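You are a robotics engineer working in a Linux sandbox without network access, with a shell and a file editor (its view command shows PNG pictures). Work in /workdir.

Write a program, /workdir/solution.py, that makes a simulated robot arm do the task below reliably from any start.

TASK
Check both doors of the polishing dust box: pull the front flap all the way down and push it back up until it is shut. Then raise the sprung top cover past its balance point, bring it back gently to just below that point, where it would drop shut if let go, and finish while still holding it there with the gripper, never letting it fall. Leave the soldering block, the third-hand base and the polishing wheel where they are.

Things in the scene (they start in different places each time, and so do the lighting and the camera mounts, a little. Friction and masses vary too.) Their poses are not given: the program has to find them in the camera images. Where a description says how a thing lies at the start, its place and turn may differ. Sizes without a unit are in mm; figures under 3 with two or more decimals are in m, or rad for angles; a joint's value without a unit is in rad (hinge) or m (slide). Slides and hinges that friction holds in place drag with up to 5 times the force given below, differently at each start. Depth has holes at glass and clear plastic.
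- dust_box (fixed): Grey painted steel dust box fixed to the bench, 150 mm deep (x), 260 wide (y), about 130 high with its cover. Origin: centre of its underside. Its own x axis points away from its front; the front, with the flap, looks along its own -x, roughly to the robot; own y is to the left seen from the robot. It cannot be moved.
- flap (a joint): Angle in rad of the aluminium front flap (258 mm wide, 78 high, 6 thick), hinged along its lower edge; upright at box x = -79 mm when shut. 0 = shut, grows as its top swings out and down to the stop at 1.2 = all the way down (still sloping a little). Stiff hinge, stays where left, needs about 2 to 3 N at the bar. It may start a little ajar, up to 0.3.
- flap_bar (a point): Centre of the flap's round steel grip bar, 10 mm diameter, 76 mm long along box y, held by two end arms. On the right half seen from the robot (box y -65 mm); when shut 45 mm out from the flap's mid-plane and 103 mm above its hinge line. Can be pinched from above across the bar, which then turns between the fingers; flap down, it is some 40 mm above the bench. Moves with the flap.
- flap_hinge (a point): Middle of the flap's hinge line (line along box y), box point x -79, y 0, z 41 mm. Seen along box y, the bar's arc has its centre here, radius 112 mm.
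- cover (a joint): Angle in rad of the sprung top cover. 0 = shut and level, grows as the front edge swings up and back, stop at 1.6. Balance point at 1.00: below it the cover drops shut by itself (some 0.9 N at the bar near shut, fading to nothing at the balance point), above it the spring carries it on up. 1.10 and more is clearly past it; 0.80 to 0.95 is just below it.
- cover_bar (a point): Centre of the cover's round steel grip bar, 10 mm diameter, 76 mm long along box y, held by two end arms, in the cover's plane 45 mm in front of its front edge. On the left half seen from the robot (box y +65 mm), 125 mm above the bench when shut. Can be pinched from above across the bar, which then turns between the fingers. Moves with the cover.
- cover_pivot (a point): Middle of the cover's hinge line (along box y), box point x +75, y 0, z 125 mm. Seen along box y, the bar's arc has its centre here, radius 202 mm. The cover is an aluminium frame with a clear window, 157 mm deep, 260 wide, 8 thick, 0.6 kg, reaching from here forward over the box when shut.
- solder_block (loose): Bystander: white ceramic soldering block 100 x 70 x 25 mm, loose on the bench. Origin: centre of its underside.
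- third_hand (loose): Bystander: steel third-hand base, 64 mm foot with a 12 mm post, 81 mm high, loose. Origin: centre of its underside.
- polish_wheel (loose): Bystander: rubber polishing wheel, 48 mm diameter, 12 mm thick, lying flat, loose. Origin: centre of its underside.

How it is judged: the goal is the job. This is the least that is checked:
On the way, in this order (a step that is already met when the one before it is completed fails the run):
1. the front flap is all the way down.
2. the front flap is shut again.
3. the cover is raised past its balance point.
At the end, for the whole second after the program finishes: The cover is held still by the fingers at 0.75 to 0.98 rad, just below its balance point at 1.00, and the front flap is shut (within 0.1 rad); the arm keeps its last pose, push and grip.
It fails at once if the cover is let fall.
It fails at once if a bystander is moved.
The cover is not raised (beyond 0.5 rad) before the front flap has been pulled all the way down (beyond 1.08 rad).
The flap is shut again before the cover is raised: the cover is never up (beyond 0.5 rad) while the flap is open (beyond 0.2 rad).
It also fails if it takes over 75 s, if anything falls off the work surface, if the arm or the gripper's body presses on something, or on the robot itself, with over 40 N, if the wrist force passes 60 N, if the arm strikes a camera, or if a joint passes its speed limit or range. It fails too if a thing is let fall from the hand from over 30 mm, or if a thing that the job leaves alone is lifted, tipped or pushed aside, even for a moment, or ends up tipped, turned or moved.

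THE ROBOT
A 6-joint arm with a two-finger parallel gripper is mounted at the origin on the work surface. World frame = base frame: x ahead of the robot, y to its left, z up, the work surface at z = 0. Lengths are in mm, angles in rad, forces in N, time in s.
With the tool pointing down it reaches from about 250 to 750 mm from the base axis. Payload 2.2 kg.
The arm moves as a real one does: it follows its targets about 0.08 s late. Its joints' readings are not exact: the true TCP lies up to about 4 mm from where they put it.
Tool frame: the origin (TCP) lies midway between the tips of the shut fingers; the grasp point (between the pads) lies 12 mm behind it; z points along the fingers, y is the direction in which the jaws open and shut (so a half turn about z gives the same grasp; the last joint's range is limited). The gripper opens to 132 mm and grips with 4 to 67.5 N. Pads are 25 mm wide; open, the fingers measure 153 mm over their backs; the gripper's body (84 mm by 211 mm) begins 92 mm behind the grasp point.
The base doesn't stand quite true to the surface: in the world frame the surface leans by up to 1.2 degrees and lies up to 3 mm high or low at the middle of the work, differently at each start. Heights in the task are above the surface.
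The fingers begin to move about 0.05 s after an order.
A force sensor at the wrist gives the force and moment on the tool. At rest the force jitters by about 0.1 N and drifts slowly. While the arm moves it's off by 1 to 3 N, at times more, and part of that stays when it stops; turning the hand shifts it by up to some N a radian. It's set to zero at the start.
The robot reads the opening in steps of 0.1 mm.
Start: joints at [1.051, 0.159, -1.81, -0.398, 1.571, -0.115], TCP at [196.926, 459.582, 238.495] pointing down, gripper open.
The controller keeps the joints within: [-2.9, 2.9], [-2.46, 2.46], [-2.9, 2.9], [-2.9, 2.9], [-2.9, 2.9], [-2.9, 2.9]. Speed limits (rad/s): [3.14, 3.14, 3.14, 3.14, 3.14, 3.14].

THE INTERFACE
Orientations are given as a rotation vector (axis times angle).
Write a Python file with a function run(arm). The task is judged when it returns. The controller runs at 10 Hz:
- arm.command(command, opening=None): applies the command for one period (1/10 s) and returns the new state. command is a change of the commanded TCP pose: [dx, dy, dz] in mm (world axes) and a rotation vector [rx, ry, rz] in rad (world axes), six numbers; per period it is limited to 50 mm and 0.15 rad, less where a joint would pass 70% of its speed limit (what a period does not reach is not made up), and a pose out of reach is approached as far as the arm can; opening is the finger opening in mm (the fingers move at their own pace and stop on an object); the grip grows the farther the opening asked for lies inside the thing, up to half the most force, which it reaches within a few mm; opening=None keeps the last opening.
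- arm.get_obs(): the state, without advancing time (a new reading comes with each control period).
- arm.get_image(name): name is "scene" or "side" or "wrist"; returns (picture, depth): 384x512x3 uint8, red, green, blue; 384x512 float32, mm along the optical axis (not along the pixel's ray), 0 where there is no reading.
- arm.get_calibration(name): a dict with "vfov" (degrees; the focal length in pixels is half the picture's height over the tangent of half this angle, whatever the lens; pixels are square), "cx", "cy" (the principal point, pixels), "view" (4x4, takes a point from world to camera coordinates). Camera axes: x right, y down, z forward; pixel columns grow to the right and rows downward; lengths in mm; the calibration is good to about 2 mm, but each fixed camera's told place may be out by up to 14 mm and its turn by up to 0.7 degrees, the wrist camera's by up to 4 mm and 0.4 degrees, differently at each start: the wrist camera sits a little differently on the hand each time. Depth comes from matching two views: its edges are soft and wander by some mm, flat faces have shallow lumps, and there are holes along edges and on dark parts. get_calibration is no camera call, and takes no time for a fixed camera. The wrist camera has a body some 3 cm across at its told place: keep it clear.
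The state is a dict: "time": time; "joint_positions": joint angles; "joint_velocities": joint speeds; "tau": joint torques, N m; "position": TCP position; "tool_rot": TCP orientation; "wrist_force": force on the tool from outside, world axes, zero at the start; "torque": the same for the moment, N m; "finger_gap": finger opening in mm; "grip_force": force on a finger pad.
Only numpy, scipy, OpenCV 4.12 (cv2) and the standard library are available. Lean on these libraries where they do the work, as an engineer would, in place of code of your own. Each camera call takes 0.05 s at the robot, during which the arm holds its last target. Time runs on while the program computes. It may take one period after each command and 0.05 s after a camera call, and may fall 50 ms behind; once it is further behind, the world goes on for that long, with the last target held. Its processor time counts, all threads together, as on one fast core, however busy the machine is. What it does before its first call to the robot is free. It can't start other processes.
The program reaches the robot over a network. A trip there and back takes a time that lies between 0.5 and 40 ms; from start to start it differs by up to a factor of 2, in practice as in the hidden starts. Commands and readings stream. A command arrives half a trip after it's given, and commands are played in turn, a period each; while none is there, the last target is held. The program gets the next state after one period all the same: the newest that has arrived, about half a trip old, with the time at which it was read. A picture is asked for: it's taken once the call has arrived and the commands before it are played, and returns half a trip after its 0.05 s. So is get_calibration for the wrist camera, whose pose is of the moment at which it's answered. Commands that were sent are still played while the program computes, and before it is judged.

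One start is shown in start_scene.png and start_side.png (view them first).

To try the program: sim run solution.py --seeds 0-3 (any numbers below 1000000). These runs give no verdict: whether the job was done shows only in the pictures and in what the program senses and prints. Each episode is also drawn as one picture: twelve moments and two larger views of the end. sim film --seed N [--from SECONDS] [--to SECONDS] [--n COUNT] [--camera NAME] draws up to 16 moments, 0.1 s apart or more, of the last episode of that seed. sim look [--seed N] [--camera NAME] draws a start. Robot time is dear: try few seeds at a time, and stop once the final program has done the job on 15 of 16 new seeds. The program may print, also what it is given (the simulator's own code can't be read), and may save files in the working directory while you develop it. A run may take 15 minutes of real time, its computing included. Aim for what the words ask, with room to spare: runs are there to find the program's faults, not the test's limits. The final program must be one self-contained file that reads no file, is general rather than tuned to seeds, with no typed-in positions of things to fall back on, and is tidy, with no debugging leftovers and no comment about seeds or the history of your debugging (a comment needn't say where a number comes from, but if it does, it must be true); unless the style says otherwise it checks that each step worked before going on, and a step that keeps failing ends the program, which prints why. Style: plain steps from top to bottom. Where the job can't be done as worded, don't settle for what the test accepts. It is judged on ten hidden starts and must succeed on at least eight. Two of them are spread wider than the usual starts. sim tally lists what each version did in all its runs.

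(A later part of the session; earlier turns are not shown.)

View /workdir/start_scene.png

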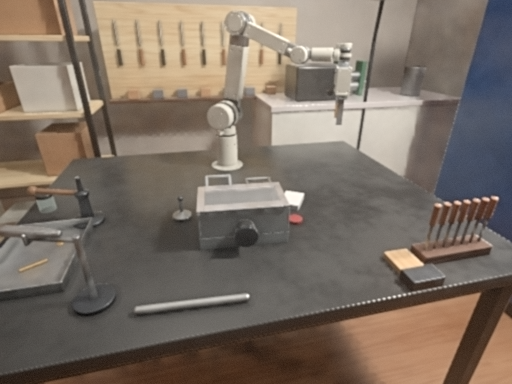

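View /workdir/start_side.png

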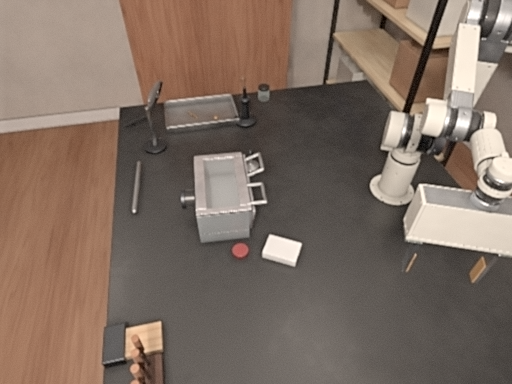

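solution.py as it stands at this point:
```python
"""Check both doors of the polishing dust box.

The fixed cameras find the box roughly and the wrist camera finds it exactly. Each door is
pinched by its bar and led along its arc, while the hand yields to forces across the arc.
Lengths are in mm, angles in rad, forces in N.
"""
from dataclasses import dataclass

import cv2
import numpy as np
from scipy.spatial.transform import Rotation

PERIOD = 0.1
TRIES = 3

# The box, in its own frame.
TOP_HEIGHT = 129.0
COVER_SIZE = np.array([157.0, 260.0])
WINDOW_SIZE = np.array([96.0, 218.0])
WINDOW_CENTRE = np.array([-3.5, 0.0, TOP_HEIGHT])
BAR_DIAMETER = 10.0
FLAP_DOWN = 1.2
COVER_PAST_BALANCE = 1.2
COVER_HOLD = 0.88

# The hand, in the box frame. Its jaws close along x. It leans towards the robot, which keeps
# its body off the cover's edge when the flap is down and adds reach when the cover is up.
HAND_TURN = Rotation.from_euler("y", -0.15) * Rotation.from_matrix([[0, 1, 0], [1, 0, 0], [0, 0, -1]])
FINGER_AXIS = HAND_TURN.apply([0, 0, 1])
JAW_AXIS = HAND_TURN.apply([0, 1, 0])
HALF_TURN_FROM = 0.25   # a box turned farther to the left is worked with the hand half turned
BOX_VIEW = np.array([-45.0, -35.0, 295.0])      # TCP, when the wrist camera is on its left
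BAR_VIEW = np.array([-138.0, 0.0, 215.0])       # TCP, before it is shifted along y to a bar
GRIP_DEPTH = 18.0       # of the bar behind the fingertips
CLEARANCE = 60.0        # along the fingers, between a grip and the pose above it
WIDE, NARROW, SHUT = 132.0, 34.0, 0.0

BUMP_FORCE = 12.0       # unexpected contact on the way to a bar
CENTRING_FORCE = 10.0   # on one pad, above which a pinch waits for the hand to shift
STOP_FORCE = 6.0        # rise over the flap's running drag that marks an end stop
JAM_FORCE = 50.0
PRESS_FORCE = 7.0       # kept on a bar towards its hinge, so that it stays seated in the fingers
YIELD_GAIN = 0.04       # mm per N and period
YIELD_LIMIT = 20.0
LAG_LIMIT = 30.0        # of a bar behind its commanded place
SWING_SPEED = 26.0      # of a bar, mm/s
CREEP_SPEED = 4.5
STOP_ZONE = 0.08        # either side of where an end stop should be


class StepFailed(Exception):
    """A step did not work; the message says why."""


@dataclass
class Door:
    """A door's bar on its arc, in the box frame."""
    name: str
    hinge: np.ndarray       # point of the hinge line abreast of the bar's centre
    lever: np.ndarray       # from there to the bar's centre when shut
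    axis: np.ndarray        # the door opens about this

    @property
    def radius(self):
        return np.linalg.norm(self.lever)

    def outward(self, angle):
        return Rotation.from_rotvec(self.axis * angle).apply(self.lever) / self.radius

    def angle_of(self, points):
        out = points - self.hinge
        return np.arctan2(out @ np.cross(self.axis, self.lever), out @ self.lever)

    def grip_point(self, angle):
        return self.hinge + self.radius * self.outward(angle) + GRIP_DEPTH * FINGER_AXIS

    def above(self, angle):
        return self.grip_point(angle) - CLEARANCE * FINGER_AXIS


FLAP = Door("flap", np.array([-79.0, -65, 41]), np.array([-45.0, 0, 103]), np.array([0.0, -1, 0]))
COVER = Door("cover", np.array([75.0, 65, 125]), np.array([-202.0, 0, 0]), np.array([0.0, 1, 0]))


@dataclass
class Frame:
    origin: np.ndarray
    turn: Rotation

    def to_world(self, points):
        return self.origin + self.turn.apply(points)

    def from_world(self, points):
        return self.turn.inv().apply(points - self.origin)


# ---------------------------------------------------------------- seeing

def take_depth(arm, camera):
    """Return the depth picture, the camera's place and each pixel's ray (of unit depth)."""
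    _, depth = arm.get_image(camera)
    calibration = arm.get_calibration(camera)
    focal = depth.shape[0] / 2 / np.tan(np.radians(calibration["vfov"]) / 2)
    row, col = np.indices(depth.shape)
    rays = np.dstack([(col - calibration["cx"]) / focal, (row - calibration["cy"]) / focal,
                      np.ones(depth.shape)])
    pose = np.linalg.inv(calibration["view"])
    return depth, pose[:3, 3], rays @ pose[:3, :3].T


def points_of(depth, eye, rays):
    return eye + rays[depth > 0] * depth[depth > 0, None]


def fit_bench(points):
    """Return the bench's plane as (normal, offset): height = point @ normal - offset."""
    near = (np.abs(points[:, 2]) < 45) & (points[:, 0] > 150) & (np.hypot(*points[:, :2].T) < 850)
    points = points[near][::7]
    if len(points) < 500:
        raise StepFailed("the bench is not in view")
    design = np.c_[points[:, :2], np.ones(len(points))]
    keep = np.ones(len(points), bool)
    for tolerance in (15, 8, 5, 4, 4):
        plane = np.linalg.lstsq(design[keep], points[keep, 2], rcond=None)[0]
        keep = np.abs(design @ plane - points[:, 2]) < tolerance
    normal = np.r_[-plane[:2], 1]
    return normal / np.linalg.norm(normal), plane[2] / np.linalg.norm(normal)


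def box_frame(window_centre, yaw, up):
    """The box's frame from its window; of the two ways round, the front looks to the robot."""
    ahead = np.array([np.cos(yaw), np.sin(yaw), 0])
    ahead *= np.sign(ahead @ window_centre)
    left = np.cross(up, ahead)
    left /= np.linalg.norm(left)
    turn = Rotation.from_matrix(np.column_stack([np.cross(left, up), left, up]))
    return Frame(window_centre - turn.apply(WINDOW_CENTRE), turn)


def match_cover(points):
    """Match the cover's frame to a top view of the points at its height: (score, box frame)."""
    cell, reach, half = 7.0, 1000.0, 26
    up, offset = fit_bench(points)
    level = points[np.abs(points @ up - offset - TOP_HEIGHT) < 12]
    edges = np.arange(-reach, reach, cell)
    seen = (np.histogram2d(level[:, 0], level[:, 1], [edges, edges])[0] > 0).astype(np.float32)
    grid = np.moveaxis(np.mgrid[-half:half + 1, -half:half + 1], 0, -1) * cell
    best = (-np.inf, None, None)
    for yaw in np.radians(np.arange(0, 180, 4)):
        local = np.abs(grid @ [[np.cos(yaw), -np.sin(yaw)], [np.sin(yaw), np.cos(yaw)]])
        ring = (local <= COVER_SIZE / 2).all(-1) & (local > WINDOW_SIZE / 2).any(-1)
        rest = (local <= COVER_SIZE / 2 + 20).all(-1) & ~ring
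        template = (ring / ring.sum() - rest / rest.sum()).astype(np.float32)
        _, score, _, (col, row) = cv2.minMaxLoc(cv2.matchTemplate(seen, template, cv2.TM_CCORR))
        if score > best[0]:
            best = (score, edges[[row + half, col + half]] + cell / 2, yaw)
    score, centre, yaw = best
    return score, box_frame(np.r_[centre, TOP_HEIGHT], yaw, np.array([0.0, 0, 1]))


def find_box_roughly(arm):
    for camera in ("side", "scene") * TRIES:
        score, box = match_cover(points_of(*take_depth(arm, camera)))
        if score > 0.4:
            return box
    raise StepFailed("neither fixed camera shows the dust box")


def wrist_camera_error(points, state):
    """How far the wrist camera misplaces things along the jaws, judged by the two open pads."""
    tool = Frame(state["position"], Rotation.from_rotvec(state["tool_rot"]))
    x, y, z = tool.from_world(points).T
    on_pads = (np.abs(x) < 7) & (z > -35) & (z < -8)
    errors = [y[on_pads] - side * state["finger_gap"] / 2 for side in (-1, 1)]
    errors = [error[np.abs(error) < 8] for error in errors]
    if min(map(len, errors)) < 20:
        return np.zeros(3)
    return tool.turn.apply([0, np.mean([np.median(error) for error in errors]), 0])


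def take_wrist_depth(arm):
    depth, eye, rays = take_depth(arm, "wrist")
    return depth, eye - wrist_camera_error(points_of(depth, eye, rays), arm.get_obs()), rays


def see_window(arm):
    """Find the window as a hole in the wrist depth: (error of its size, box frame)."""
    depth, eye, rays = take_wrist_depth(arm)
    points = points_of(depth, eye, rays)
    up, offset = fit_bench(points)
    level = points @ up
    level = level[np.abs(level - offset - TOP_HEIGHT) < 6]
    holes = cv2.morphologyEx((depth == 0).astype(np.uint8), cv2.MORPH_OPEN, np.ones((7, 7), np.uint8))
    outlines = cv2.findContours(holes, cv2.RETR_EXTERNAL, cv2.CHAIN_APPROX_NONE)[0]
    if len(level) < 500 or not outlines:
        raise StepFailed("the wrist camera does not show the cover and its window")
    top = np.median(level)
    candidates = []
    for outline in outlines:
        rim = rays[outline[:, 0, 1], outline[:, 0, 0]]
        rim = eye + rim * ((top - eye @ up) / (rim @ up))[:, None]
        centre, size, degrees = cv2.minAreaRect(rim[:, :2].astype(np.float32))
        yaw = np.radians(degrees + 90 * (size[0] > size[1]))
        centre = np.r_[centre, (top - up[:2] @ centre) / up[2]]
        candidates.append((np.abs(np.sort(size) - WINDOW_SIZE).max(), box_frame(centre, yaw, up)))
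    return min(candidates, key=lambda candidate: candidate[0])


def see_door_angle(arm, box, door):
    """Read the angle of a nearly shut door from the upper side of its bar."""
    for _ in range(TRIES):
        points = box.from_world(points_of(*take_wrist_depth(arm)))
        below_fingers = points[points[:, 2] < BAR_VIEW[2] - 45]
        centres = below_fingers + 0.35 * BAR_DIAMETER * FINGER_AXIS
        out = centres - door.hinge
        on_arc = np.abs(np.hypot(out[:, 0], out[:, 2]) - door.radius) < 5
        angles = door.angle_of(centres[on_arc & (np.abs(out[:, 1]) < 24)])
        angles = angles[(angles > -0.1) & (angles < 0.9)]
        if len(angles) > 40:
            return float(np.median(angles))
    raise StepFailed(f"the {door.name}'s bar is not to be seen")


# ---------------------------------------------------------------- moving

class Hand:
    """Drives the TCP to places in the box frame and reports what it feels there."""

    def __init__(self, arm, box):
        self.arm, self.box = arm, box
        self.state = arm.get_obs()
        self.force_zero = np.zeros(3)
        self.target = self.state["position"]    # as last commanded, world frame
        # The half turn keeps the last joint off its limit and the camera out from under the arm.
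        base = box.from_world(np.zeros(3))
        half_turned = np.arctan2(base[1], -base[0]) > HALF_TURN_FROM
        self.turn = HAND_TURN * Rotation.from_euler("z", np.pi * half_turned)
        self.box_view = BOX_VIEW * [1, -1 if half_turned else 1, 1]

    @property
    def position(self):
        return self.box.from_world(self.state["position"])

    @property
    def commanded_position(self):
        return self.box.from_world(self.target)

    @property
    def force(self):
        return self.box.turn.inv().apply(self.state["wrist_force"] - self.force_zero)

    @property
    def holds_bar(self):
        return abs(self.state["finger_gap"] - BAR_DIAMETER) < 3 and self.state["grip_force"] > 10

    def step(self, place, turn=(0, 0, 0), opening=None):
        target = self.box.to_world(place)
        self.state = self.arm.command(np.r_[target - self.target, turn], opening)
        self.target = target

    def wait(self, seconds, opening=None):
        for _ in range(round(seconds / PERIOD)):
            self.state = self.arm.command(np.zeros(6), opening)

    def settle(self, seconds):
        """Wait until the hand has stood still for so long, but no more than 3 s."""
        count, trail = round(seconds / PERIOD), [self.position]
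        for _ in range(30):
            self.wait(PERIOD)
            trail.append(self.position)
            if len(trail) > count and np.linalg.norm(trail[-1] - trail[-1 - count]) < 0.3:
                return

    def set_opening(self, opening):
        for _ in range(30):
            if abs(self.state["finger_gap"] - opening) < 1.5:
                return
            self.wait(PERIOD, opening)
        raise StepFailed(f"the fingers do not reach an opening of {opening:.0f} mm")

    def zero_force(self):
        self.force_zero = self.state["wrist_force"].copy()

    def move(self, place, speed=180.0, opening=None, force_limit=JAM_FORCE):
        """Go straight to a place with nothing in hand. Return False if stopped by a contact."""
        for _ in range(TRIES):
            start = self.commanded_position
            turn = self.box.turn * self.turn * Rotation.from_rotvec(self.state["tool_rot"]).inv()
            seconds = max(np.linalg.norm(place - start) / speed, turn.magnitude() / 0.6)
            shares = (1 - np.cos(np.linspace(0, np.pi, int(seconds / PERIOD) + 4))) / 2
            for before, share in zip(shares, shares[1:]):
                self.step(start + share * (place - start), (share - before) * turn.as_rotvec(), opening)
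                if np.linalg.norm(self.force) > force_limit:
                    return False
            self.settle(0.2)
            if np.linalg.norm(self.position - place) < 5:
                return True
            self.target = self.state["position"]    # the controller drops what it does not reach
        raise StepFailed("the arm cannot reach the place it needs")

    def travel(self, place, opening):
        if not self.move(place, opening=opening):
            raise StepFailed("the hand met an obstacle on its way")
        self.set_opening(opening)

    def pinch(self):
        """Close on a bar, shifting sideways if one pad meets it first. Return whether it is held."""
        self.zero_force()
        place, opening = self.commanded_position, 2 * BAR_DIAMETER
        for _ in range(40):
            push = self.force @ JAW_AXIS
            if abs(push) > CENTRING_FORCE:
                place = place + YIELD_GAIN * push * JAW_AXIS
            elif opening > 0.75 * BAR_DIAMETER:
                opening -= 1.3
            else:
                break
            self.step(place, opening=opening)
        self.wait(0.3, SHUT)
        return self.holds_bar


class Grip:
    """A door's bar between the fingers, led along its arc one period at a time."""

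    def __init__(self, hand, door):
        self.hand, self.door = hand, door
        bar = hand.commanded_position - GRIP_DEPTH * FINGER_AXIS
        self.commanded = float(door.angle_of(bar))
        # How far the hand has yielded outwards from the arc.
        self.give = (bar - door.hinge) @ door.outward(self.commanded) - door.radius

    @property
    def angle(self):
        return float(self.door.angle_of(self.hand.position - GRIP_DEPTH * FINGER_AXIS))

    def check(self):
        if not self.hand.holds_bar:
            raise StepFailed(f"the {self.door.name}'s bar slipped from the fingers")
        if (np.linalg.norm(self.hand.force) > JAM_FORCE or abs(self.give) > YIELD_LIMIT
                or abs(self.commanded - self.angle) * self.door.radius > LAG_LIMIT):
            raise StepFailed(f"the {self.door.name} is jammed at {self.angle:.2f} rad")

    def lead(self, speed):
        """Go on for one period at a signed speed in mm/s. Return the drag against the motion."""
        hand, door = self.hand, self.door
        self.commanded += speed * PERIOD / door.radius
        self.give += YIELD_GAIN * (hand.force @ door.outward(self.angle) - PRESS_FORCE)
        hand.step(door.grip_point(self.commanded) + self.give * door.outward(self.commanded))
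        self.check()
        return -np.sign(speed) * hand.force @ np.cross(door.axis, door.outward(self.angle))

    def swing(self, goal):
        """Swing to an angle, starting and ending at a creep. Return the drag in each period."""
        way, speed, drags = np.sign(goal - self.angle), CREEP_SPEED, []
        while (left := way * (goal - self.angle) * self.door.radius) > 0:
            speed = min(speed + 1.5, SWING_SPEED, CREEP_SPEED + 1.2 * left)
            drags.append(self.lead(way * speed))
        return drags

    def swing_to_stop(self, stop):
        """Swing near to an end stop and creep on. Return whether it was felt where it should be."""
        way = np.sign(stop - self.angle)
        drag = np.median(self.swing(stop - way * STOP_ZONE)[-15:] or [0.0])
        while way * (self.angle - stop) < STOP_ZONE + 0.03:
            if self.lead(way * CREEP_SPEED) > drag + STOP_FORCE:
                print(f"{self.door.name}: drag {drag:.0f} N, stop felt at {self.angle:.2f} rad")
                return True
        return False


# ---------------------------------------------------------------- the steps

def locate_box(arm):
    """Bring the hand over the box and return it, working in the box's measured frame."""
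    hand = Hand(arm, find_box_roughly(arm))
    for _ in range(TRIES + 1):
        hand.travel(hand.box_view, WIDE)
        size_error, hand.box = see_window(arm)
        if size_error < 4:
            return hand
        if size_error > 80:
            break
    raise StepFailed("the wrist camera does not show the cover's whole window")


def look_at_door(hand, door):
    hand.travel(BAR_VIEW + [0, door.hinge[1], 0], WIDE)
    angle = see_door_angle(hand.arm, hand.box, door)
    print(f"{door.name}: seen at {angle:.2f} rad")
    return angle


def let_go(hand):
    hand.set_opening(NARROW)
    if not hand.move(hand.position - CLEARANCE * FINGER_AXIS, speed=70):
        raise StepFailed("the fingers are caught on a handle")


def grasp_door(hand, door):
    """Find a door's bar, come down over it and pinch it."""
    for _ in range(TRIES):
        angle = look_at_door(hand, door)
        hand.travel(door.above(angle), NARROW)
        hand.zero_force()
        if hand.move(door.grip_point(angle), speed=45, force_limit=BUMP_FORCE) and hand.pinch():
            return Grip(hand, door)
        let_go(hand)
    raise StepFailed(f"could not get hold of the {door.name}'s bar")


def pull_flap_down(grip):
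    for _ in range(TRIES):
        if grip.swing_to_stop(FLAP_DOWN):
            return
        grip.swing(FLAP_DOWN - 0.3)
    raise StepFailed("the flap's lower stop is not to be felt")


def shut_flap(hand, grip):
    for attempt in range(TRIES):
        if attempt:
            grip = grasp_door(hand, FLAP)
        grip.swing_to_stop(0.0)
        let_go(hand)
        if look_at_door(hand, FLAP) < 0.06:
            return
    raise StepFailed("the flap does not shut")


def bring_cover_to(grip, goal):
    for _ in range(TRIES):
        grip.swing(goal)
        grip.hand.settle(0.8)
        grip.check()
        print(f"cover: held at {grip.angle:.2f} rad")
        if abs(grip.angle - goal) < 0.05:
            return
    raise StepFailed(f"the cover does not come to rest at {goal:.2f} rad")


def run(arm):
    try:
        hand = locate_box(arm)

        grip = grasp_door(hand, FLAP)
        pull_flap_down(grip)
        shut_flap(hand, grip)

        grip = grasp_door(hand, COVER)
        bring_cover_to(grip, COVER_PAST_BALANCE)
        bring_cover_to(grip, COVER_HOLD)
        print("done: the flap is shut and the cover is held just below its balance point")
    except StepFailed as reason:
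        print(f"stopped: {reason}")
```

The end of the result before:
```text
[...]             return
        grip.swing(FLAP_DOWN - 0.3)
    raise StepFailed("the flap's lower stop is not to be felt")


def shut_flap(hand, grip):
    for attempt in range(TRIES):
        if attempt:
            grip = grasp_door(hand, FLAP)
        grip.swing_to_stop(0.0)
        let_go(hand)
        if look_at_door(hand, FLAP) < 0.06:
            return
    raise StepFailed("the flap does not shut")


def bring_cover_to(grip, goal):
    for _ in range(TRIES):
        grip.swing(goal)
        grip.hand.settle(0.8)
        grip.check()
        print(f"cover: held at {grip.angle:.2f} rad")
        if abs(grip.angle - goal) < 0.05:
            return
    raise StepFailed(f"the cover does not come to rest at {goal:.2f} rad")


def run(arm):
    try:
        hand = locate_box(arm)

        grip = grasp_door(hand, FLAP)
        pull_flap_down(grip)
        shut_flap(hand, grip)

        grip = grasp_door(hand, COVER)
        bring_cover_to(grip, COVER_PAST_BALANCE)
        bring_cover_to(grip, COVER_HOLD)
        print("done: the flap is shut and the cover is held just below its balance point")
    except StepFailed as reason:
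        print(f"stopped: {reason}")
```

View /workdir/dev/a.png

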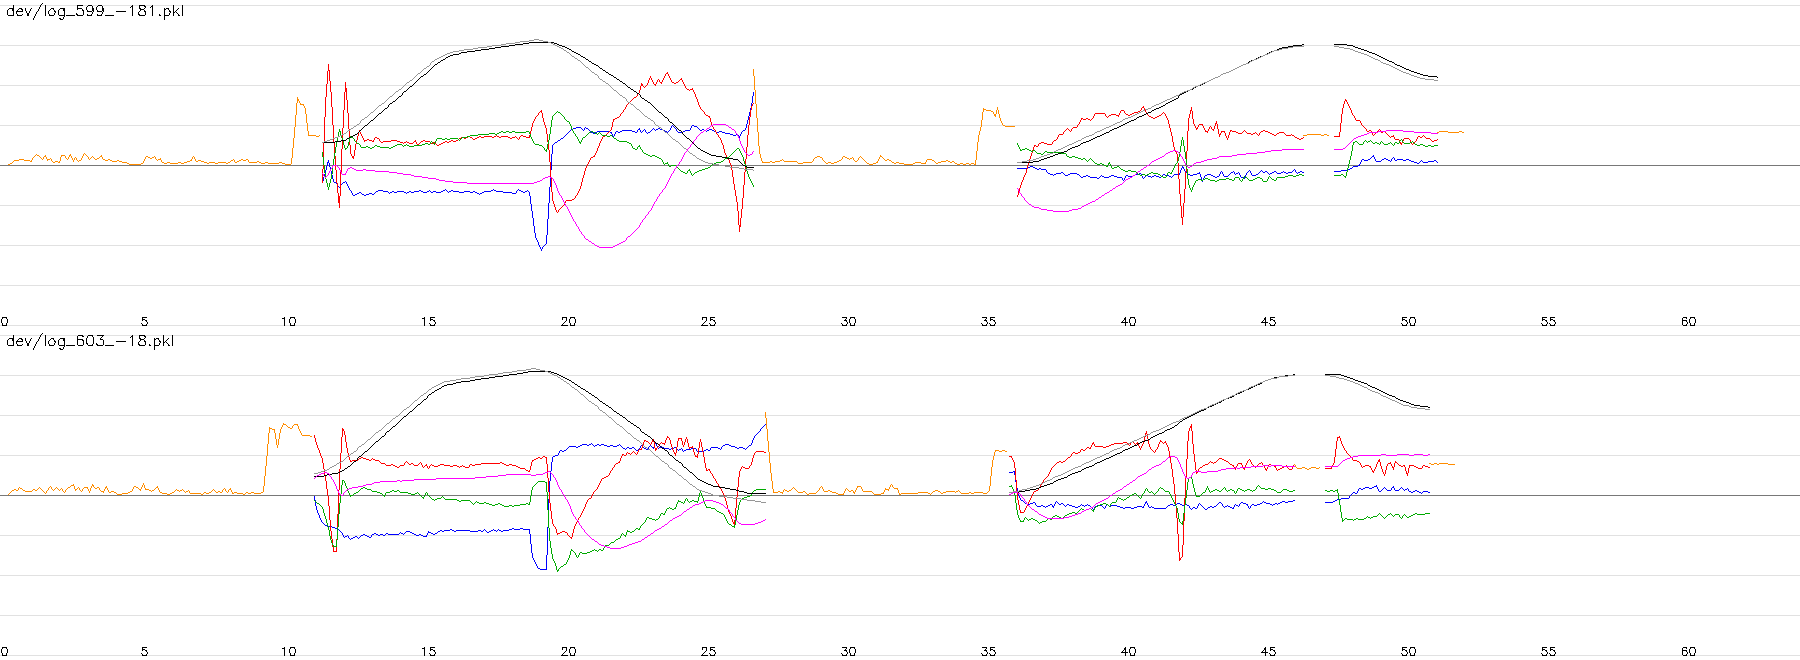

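```bash
cd /workdir; sed -i 's/the wrist camera finds it exactly\. Each/the wrist camera finds it closely. Each/' solution.py; sim run solution.py --seeds 100-107 | tee dev/f1.txt
```

```text
seed 100: ran (51.27 s, 0.07 s of it while the program computed)
  peaks (forces smoothed over 0.04 s; joint_speed as a share of its limit): {'wrist_N': 32.2, 'joint_speed': 0.24}
  printed:
    flap: seen at 0.28 rad
    flap: drag 4 N, stop felt at 1.22 rad
    flap: drag 7 N, stop felt at -0.02 rad
    flap: seen at -0.01 rad
    cover: seen at 0.02 rad
    cover: held at 1.20 rad
    cover: held at 0.88 rad
    done: the flap is shut and the cover is held just below its balance point
seed 101: ran (54.47 s, 0.07 s of it while the program computed)
  peaks (forces smoothed over 0.04 s; joint_speed as a share of its limit): {'wrist_N': 27.24, 'joint_speed': 0.26}
  printed:
    flap: seen at 0.08 rad
    flap: drag 10 N, stop felt at 1.24 rad
    flap: drag 11 N, stop felt at -0.01 rad
    flap: seen at -0.01 rad
    cover: seen at 0.02 rad
    cover: held at 1.21 rad
    cover: held at 0.88 rad
    done: the flap is shut and the cover is held just below its balance point
seed 102: ran (52.7 s, 0.07 s of it while the program computed)
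  peaks (forces smoothed over 0.04 s; joint_speed as a share of its limit): {'wrist_N': 26.99, 'joint_speed': 0.26}
  printed:
    flap: seen at 0.20 rad
    flap: drag 8 N, stop felt at 1.23 rad
    flap: drag 9 N, stop felt at 0.00 rad
    flap: seen at -0.00 rad
    cover: seen at 0.02 rad
    cover: held at 1.20 rad
    cover: held at 0.88 rad
    done: the flap is shut and the cover is held just below its balance point
seed 103: ran (52.66 s, 0.07 s of it while the program computed)
  peaks (forces smoothed over 0.04 s; joint_speed as a share of its limit): {'wrist_N': 30.03, 'joint_speed': 0.23}
  printed:
    flap: seen at 0.24 rad
    flap: drag 4 N, stop felt at 1.23 rad
    flap: drag 6 N, stop felt at -0.02 rad
    flap: seen at -0.01 rad
    cover: seen at 0.02 rad
    cover: held at 1.20 rad
    cover: held at 0.87 rad
    done: the flap is shut and the cover is held just below its balance point
seed 104: ran (52.27 s, 0.07 s of it while the program computed)
  peaks (forces smoothed over 0.04 s; joint_speed as a share of its limit): {'wrist_N': 28.61, 'joint_speed': 0.26}
  printed:
    flap: seen at 0.11 rad
    flap: drag 10 N, stop felt at 1.24 rad
    flap: drag 11 N, stop felt at -0.01 rad
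    flap: seen at -0.00 rad
    cover: seen at 0.02 rad
    cover: held at 1.20 rad
    cover: held at 0.88 rad
    done: the flap is shut and the cover is held just below its balance point
seed 105: ran (51.13 s, 0.07 s of it while the program computed)
  peaks (forces smoothed over 0.04 s; joint_speed as a share of its limit): {'wrist_N': 27.56, 'joint_speed': 0.25}
  printed:
    flap: seen at 0.11 rad
    flap: drag 7 N, stop felt at 1.23 rad
    flap: drag 9 N, stop felt at -0.02 rad
    flap: seen at -0.01 rad
    cover: seen at 0.02 rad
    cover: held at 1.20 rad
    cover: held at 0.87 rad
    done: the flap is shut and the cover is held just below its balance point
seed 106: ran (53.93 s, 0.07 s of it while the program computed)
  peaks (forces smoothed over 0.04 s; joint_speed as a share of its limit): {'wrist_N': 38.32, 'joint_speed': 0.27}
  printed:
    flap: seen at 0.27 rad
    flap: drag 6 N, stop felt at 1.22 rad
    flap: drag 8 N, stop felt at -0.03 rad
    flap: seen at -0.01 rad
    cover: seen at 0.02 rad
    cover: held at 1.20 rad
    cover: held at 0.87 rad
    done: the flap is shut and the cover is held just below its balance point
seed 107: ran (53.32 s, 0.07 s of it while the program computed)
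  peaks (forces smoothed over 0.04 s; joint_speed as a share of its limit): {'wrist_N': 32.93, 'joint_speed': 0.24}
  printed:
    flap: seen at 0.14 rad
    flap: drag 8 N, stop felt at 1.23 rad
    flap: drag 10 N, stop felt at -0.02 rad
    flap: seen at -0.00 rad
    cover: seen at 0.02 rad
    cover: held at 1.20 rad
    cover: held at 0.88 rad
    done: the flap is shut and the cover is held just below its balance point
seed 100 drawn, picture: /workdir/pics/film_34_100.png
seed 101 drawn, picture: /workdir/pics/film_34_101.png
seed 102 drawn, picture: /workdir/pics/film_34_102.png
seed 103 drawn, picture: /workdir/pics/film_34_103.png
seed 104 drawn, picture: /workdir/pics/film_34_104.png
seed 105 drawn, picture: /workdir/pics/film_34_105.png
seed 106 drawn, picture: /workdir/pics/film_34_106.png
seed 107 drawn, picture: /workdir/pics/film_34_107.png
8 run
```

```bash
cd /workdir; sim run solution.py --seeds 108-115 | tee dev/f2.txt; python - <<'E'
import cv2,glob,numpy as np
fs=[glob.glob(f'pics/film_*_{s}.png')[-1] for s in range(100,116)]
t=[cv2.resize(cv2.imread(f)[675:],None,fx=.55,fy=.55,interpolation=cv2.INTER_AREA) for f in fs]
for s,x in zip(range(100,116),t): cv2.putText(x,str(s),(5,35),0,.7,(0,255,0),2)
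t+=[0*t[0]]*2
cv2.imwrite('dev/a.png',np.vstack([np.hstack(t[i:i+3]) for i in range(0,18,3)]))
E
sim tally
```

View /workdir/dev/a.png

View /workdir/pics/film_34_106.png

```text
seed 108: ran (53.41 s, 0.08 s of it while the program computed)
  peaks (forces smoothed over 0.04 s; joint_speed as a share of its limit): {'wrist_N': 34.5, 'joint_speed': 0.26}
  printed:
    flap: seen at 0.06 rad
    flap: drag 7 N, stop felt at 1.24 rad
    flap: drag 10 N, stop felt at -0.01 rad
    flap: seen at -0.01 rad
    cover: seen at 0.02 rad
    cover: held at 1.20 rad
    cover: held at 0.88 rad
    done: the flap is shut and the cover is held just below its balance point
seed 109: ran (51.58 s, 0.08 s of it while the program computed)
  peaks (forces smoothed over 0.04 s; joint_speed as a share of its limit): {'wrist_N': 33.93, 'joint_speed': 0.26}
  printed:
    flap: seen at 0.17 rad
    flap: drag 4 N, stop felt at 1.23 rad
    flap: drag 6 N, stop felt at 0.01 rad
    flap: seen at -0.01 rad
    cover: seen at 0.02 rad
    cover: held at 1.20 rad
    cover: held at 0.88 rad
    done: the flap is shut and the cover is held just below its balance point
seed 110: ran (53.88 s, 0.07 s of it while the program computed)
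  peaks (forces smoothed over 0.04 s; joint_speed as a share of its limit): {'wrist_N': 21.76, 'joint_speed': 0.19}
  printed:
    flap: seen at 0.06 rad
    flap: drag 5 N, stop felt at 1.23 rad
    flap: drag 6 N, stop felt at -0.01 rad
    flap: seen at -0.01 rad
    cover: seen at 0.02 rad
    cover: held at 1.20 rad
    cover: held at 0.88 rad
    done: the flap is shut and the cover is held just below its balance point
seed 111: ran (52.74 s, 0.08 s of it while the program computed)
  peaks (forces smoothed over 0.04 s; joint_speed as a share of its limit): {'wrist_N': 22.06, 'joint_speed': 0.18}
  printed:
    flap: seen at 0.23 rad
    flap: drag 5 N, stop felt at 1.24 rad
    flap: drag 7 N, stop felt at 0.02 rad
    flap: seen at -0.00 rad
    cover: seen at 0.02 rad
    cover: held at 1.21 rad
    cover: held at 0.88 rad
    done: the flap is shut and the cover is held just below its balance point
seed 112: ran (53.93 s, 0.07 s of it while the program computed)
  peaks (forces smoothed over 0.04 s; joint_speed as a share of its limit): {'wrist_N': 29.06, 'joint_speed': 0.23}
  printed:
    flap: seen at 0.02 rad
    flap: drag 7 N, stop felt at 1.24 rad
    flap: drag 9 N, stop felt at -0.01 rad
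    flap: seen at -0.01 rad
    cover: seen at 0.00 rad
    cover: held at 1.20 rad
    cover: held at 0.88 rad
    done: the flap is shut and the cover is held just below its balance point
seed 113: ran (52.97 s, 0.07 s of it while the program computed)
  peaks (forces smoothed over 0.04 s; joint_speed as a share of its limit): {'wrist_N': 22.43, 'joint_speed': 0.18}
  printed:
    flap: seen at 0.12 rad
    flap: drag 7 N, stop felt at 1.24 rad
    flap: drag 10 N, stop felt at -0.02 rad
    flap: seen at -0.01 rad
    cover: seen at 0.02 rad
    cover: held at 1.20 rad
    cover: held at 0.88 rad
    done: the flap is shut and the cover is held just below its balance point
seed 114: ran (53.16 s, 0.07 s of it while the program computed)
  peaks (forces smoothed over 0.04 s; joint_speed as a share of its limit): {'wrist_N': 25.85, 'joint_speed': 0.18}
  printed:
    flap: seen at 0.17 rad
    flap: drag 10 N, stop felt at 1.23 rad
    flap: drag 12 N, stop felt at 0.01 rad
    flap: seen at -0.01 rad
    cover: seen at 0.02 rad
    cover: held at 1.20 rad
    cover: held at 0.88 rad
    done: the flap is shut and the cover is held just below its balance point
seed 115: ran (54.2 s, 0.07 s of it while the program computed)
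  peaks (forces smoothed over 0.04 s; joint_speed as a share of its limit): {'wrist_N': 31.88, 'joint_speed': 0.28}
  printed:
    flap: seen at -0.01 rad
    flap: drag 8 N, stop felt at 1.23 rad
    flap: drag 9 N, stop felt at -0.01 rad
    flap: seen at -0.01 rad
    cover: seen at -0.00 rad
    cover: held at 1.20 rad
    cover: held at 0.88 rad
    done: the flap is shut and the cover is held just below its balance point
seed 108 drawn, picture: /workdir/pics/film_42_108.png
seed 109 drawn, picture: /workdir/pics/film_42_109.png
seed 110 drawn, picture: /workdir/pics/film_42_110.png
seed 111 drawn, picture: /workdir/pics/film_42_111.png
seed 112 drawn, picture: /workdir/pics/film_42_112.png
seed 113 drawn, picture: /workdir/pics/film_42_113.png
seed 114 drawn, picture: /workdir/pics/film_42_114.png
seed 115 drawn, picture: /workdir/pics/film_42_115.png
8 run
version 1, dev/grab.py: 6 runs, on seeds 0-5; peak wrist force 0 N, highest fall 0 mm, largest shift of a thing to be left alone 0 mm
version 2, dev/ex1.py: 3 runs, on seeds 0-2; peak wrist force 1 N, highest fall 0 mm, largest shift of a thing to be left alone 0 mm
version 3, dev/t.py: 2 runs, on seeds 1-2; peak wrist force 41 N, highest fall 0 mm, largest shift of a thing to be left alone 0 mm
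version 4, dev/t.py: 2 runs, on seeds 1-2; peak wrist force 33 N, highest fall 0 mm, largest shift of a thing to be left alone 0 mm
version 5, dev/t.py: 6 runs, on seeds 10-15; peak wrist force 32 N, highest fall 0 mm, largest shift of a thing to be left alone 0 mm
version 6, dev/t.py: 2 runs, on seeds 14-15; peak wrist force 31 N, highest fall 0 mm, largest shift of a thing to be left alone 0 mm
version 7, dev/t.py: 3 runs, on seeds 0,3,14; peak wrist force 30 N, highest fall 0 mm, largest shift of a thing to be left alone 0 mm
version 8, dev/t.py: 2 runs, on seeds 0,14; peak wrist force 26 N, highest fall 0 mm, largest shift of a thing to be left alone 0 mm
version 9, solution.py as it stands: 16 runs, on seeds 100-115; peak wrist force 38 N, highest fall 0 mm, largest shift of a thing to be left alone 0 mm
```

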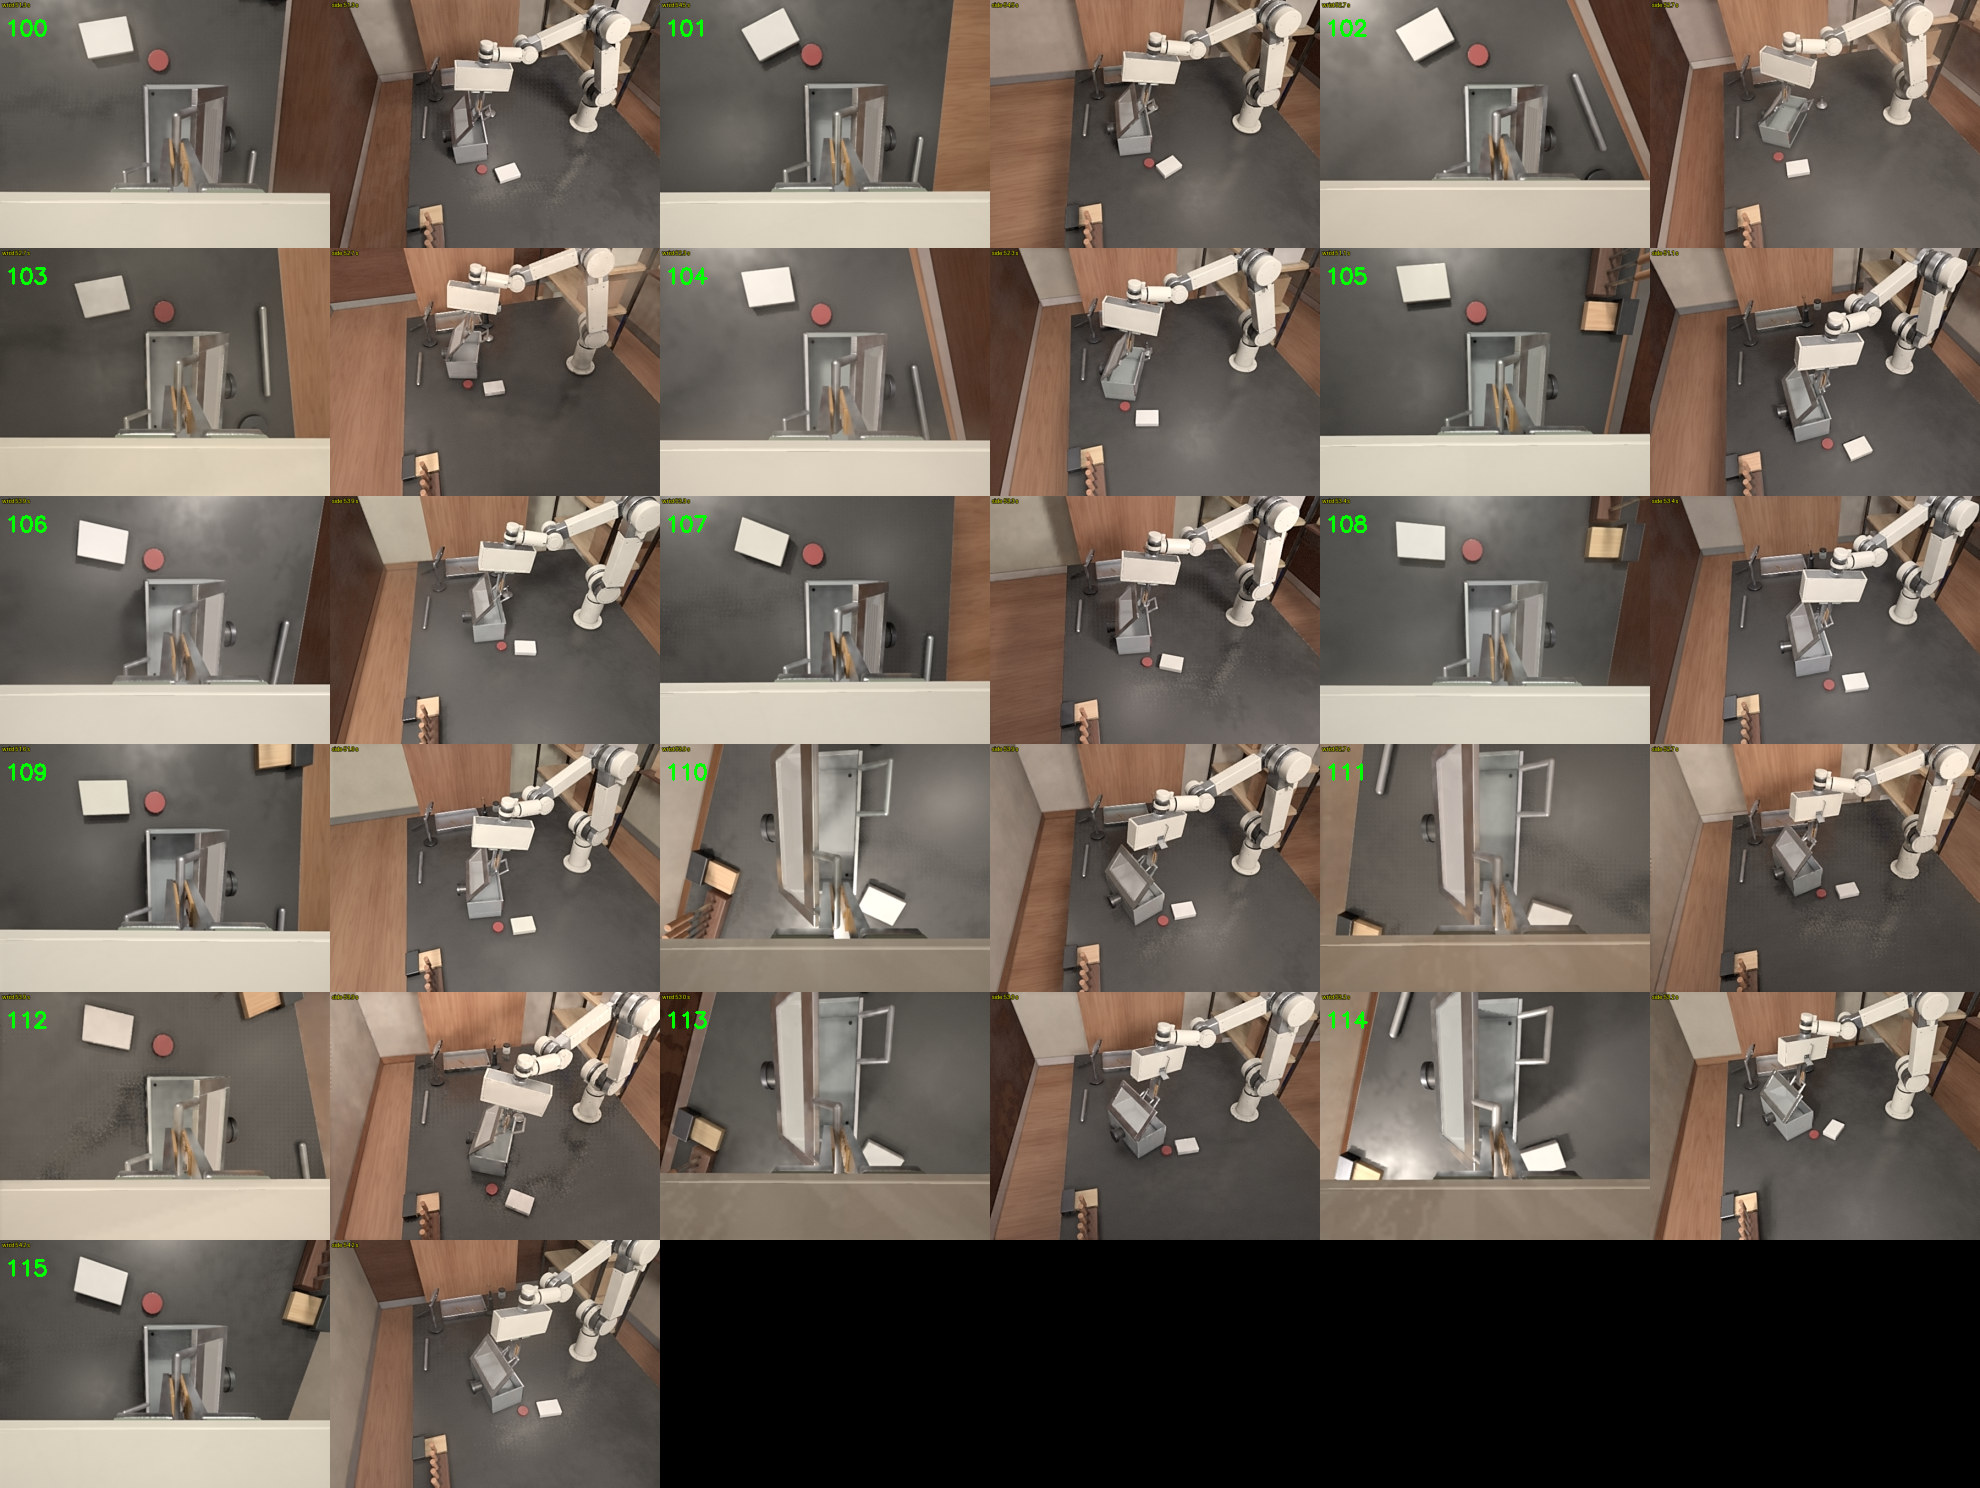

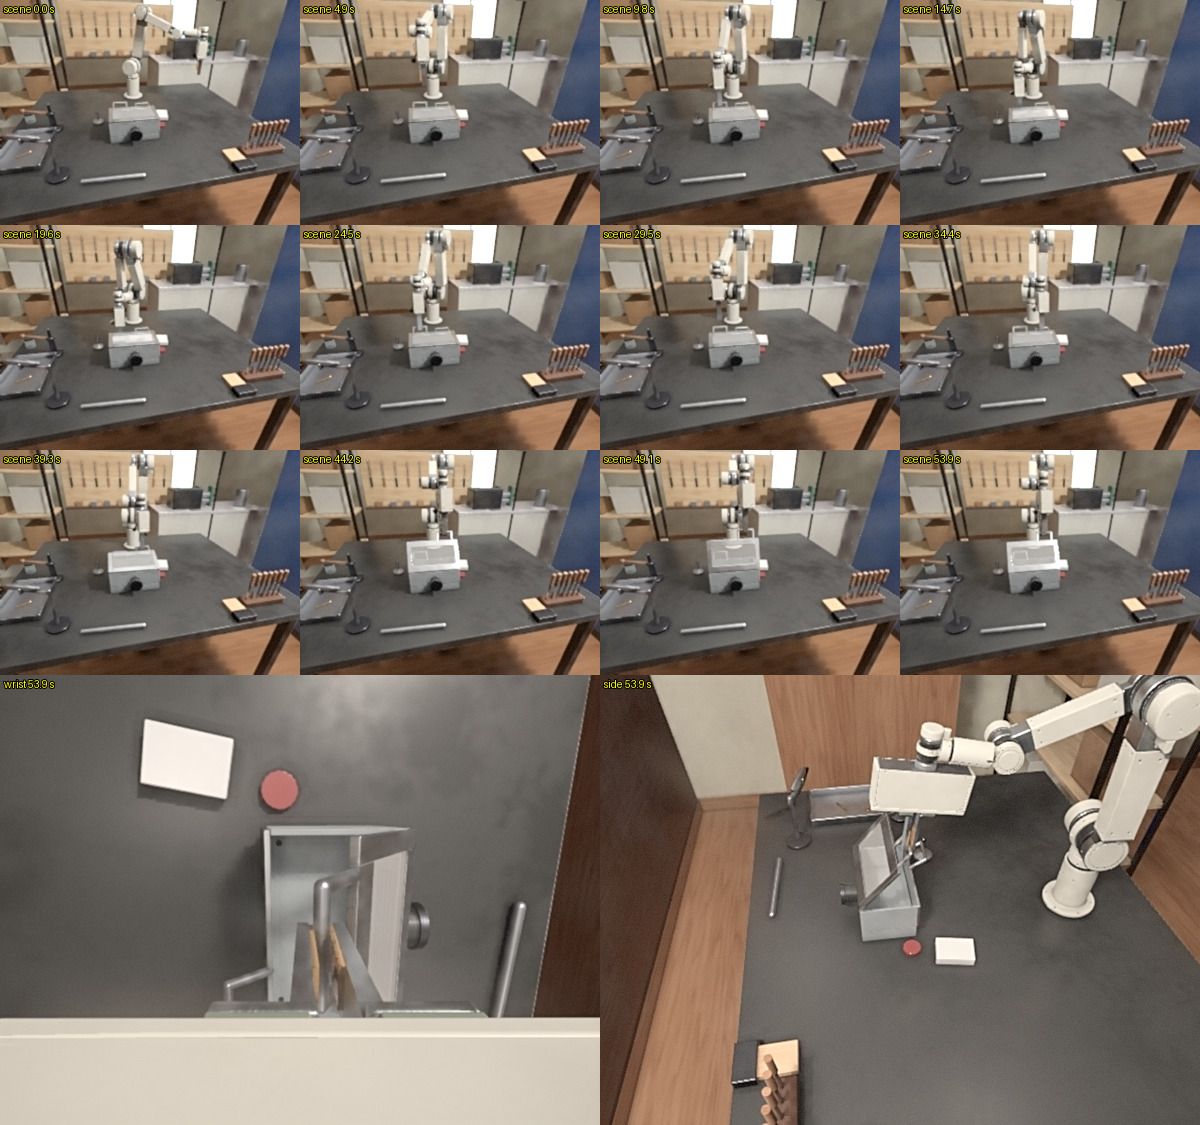

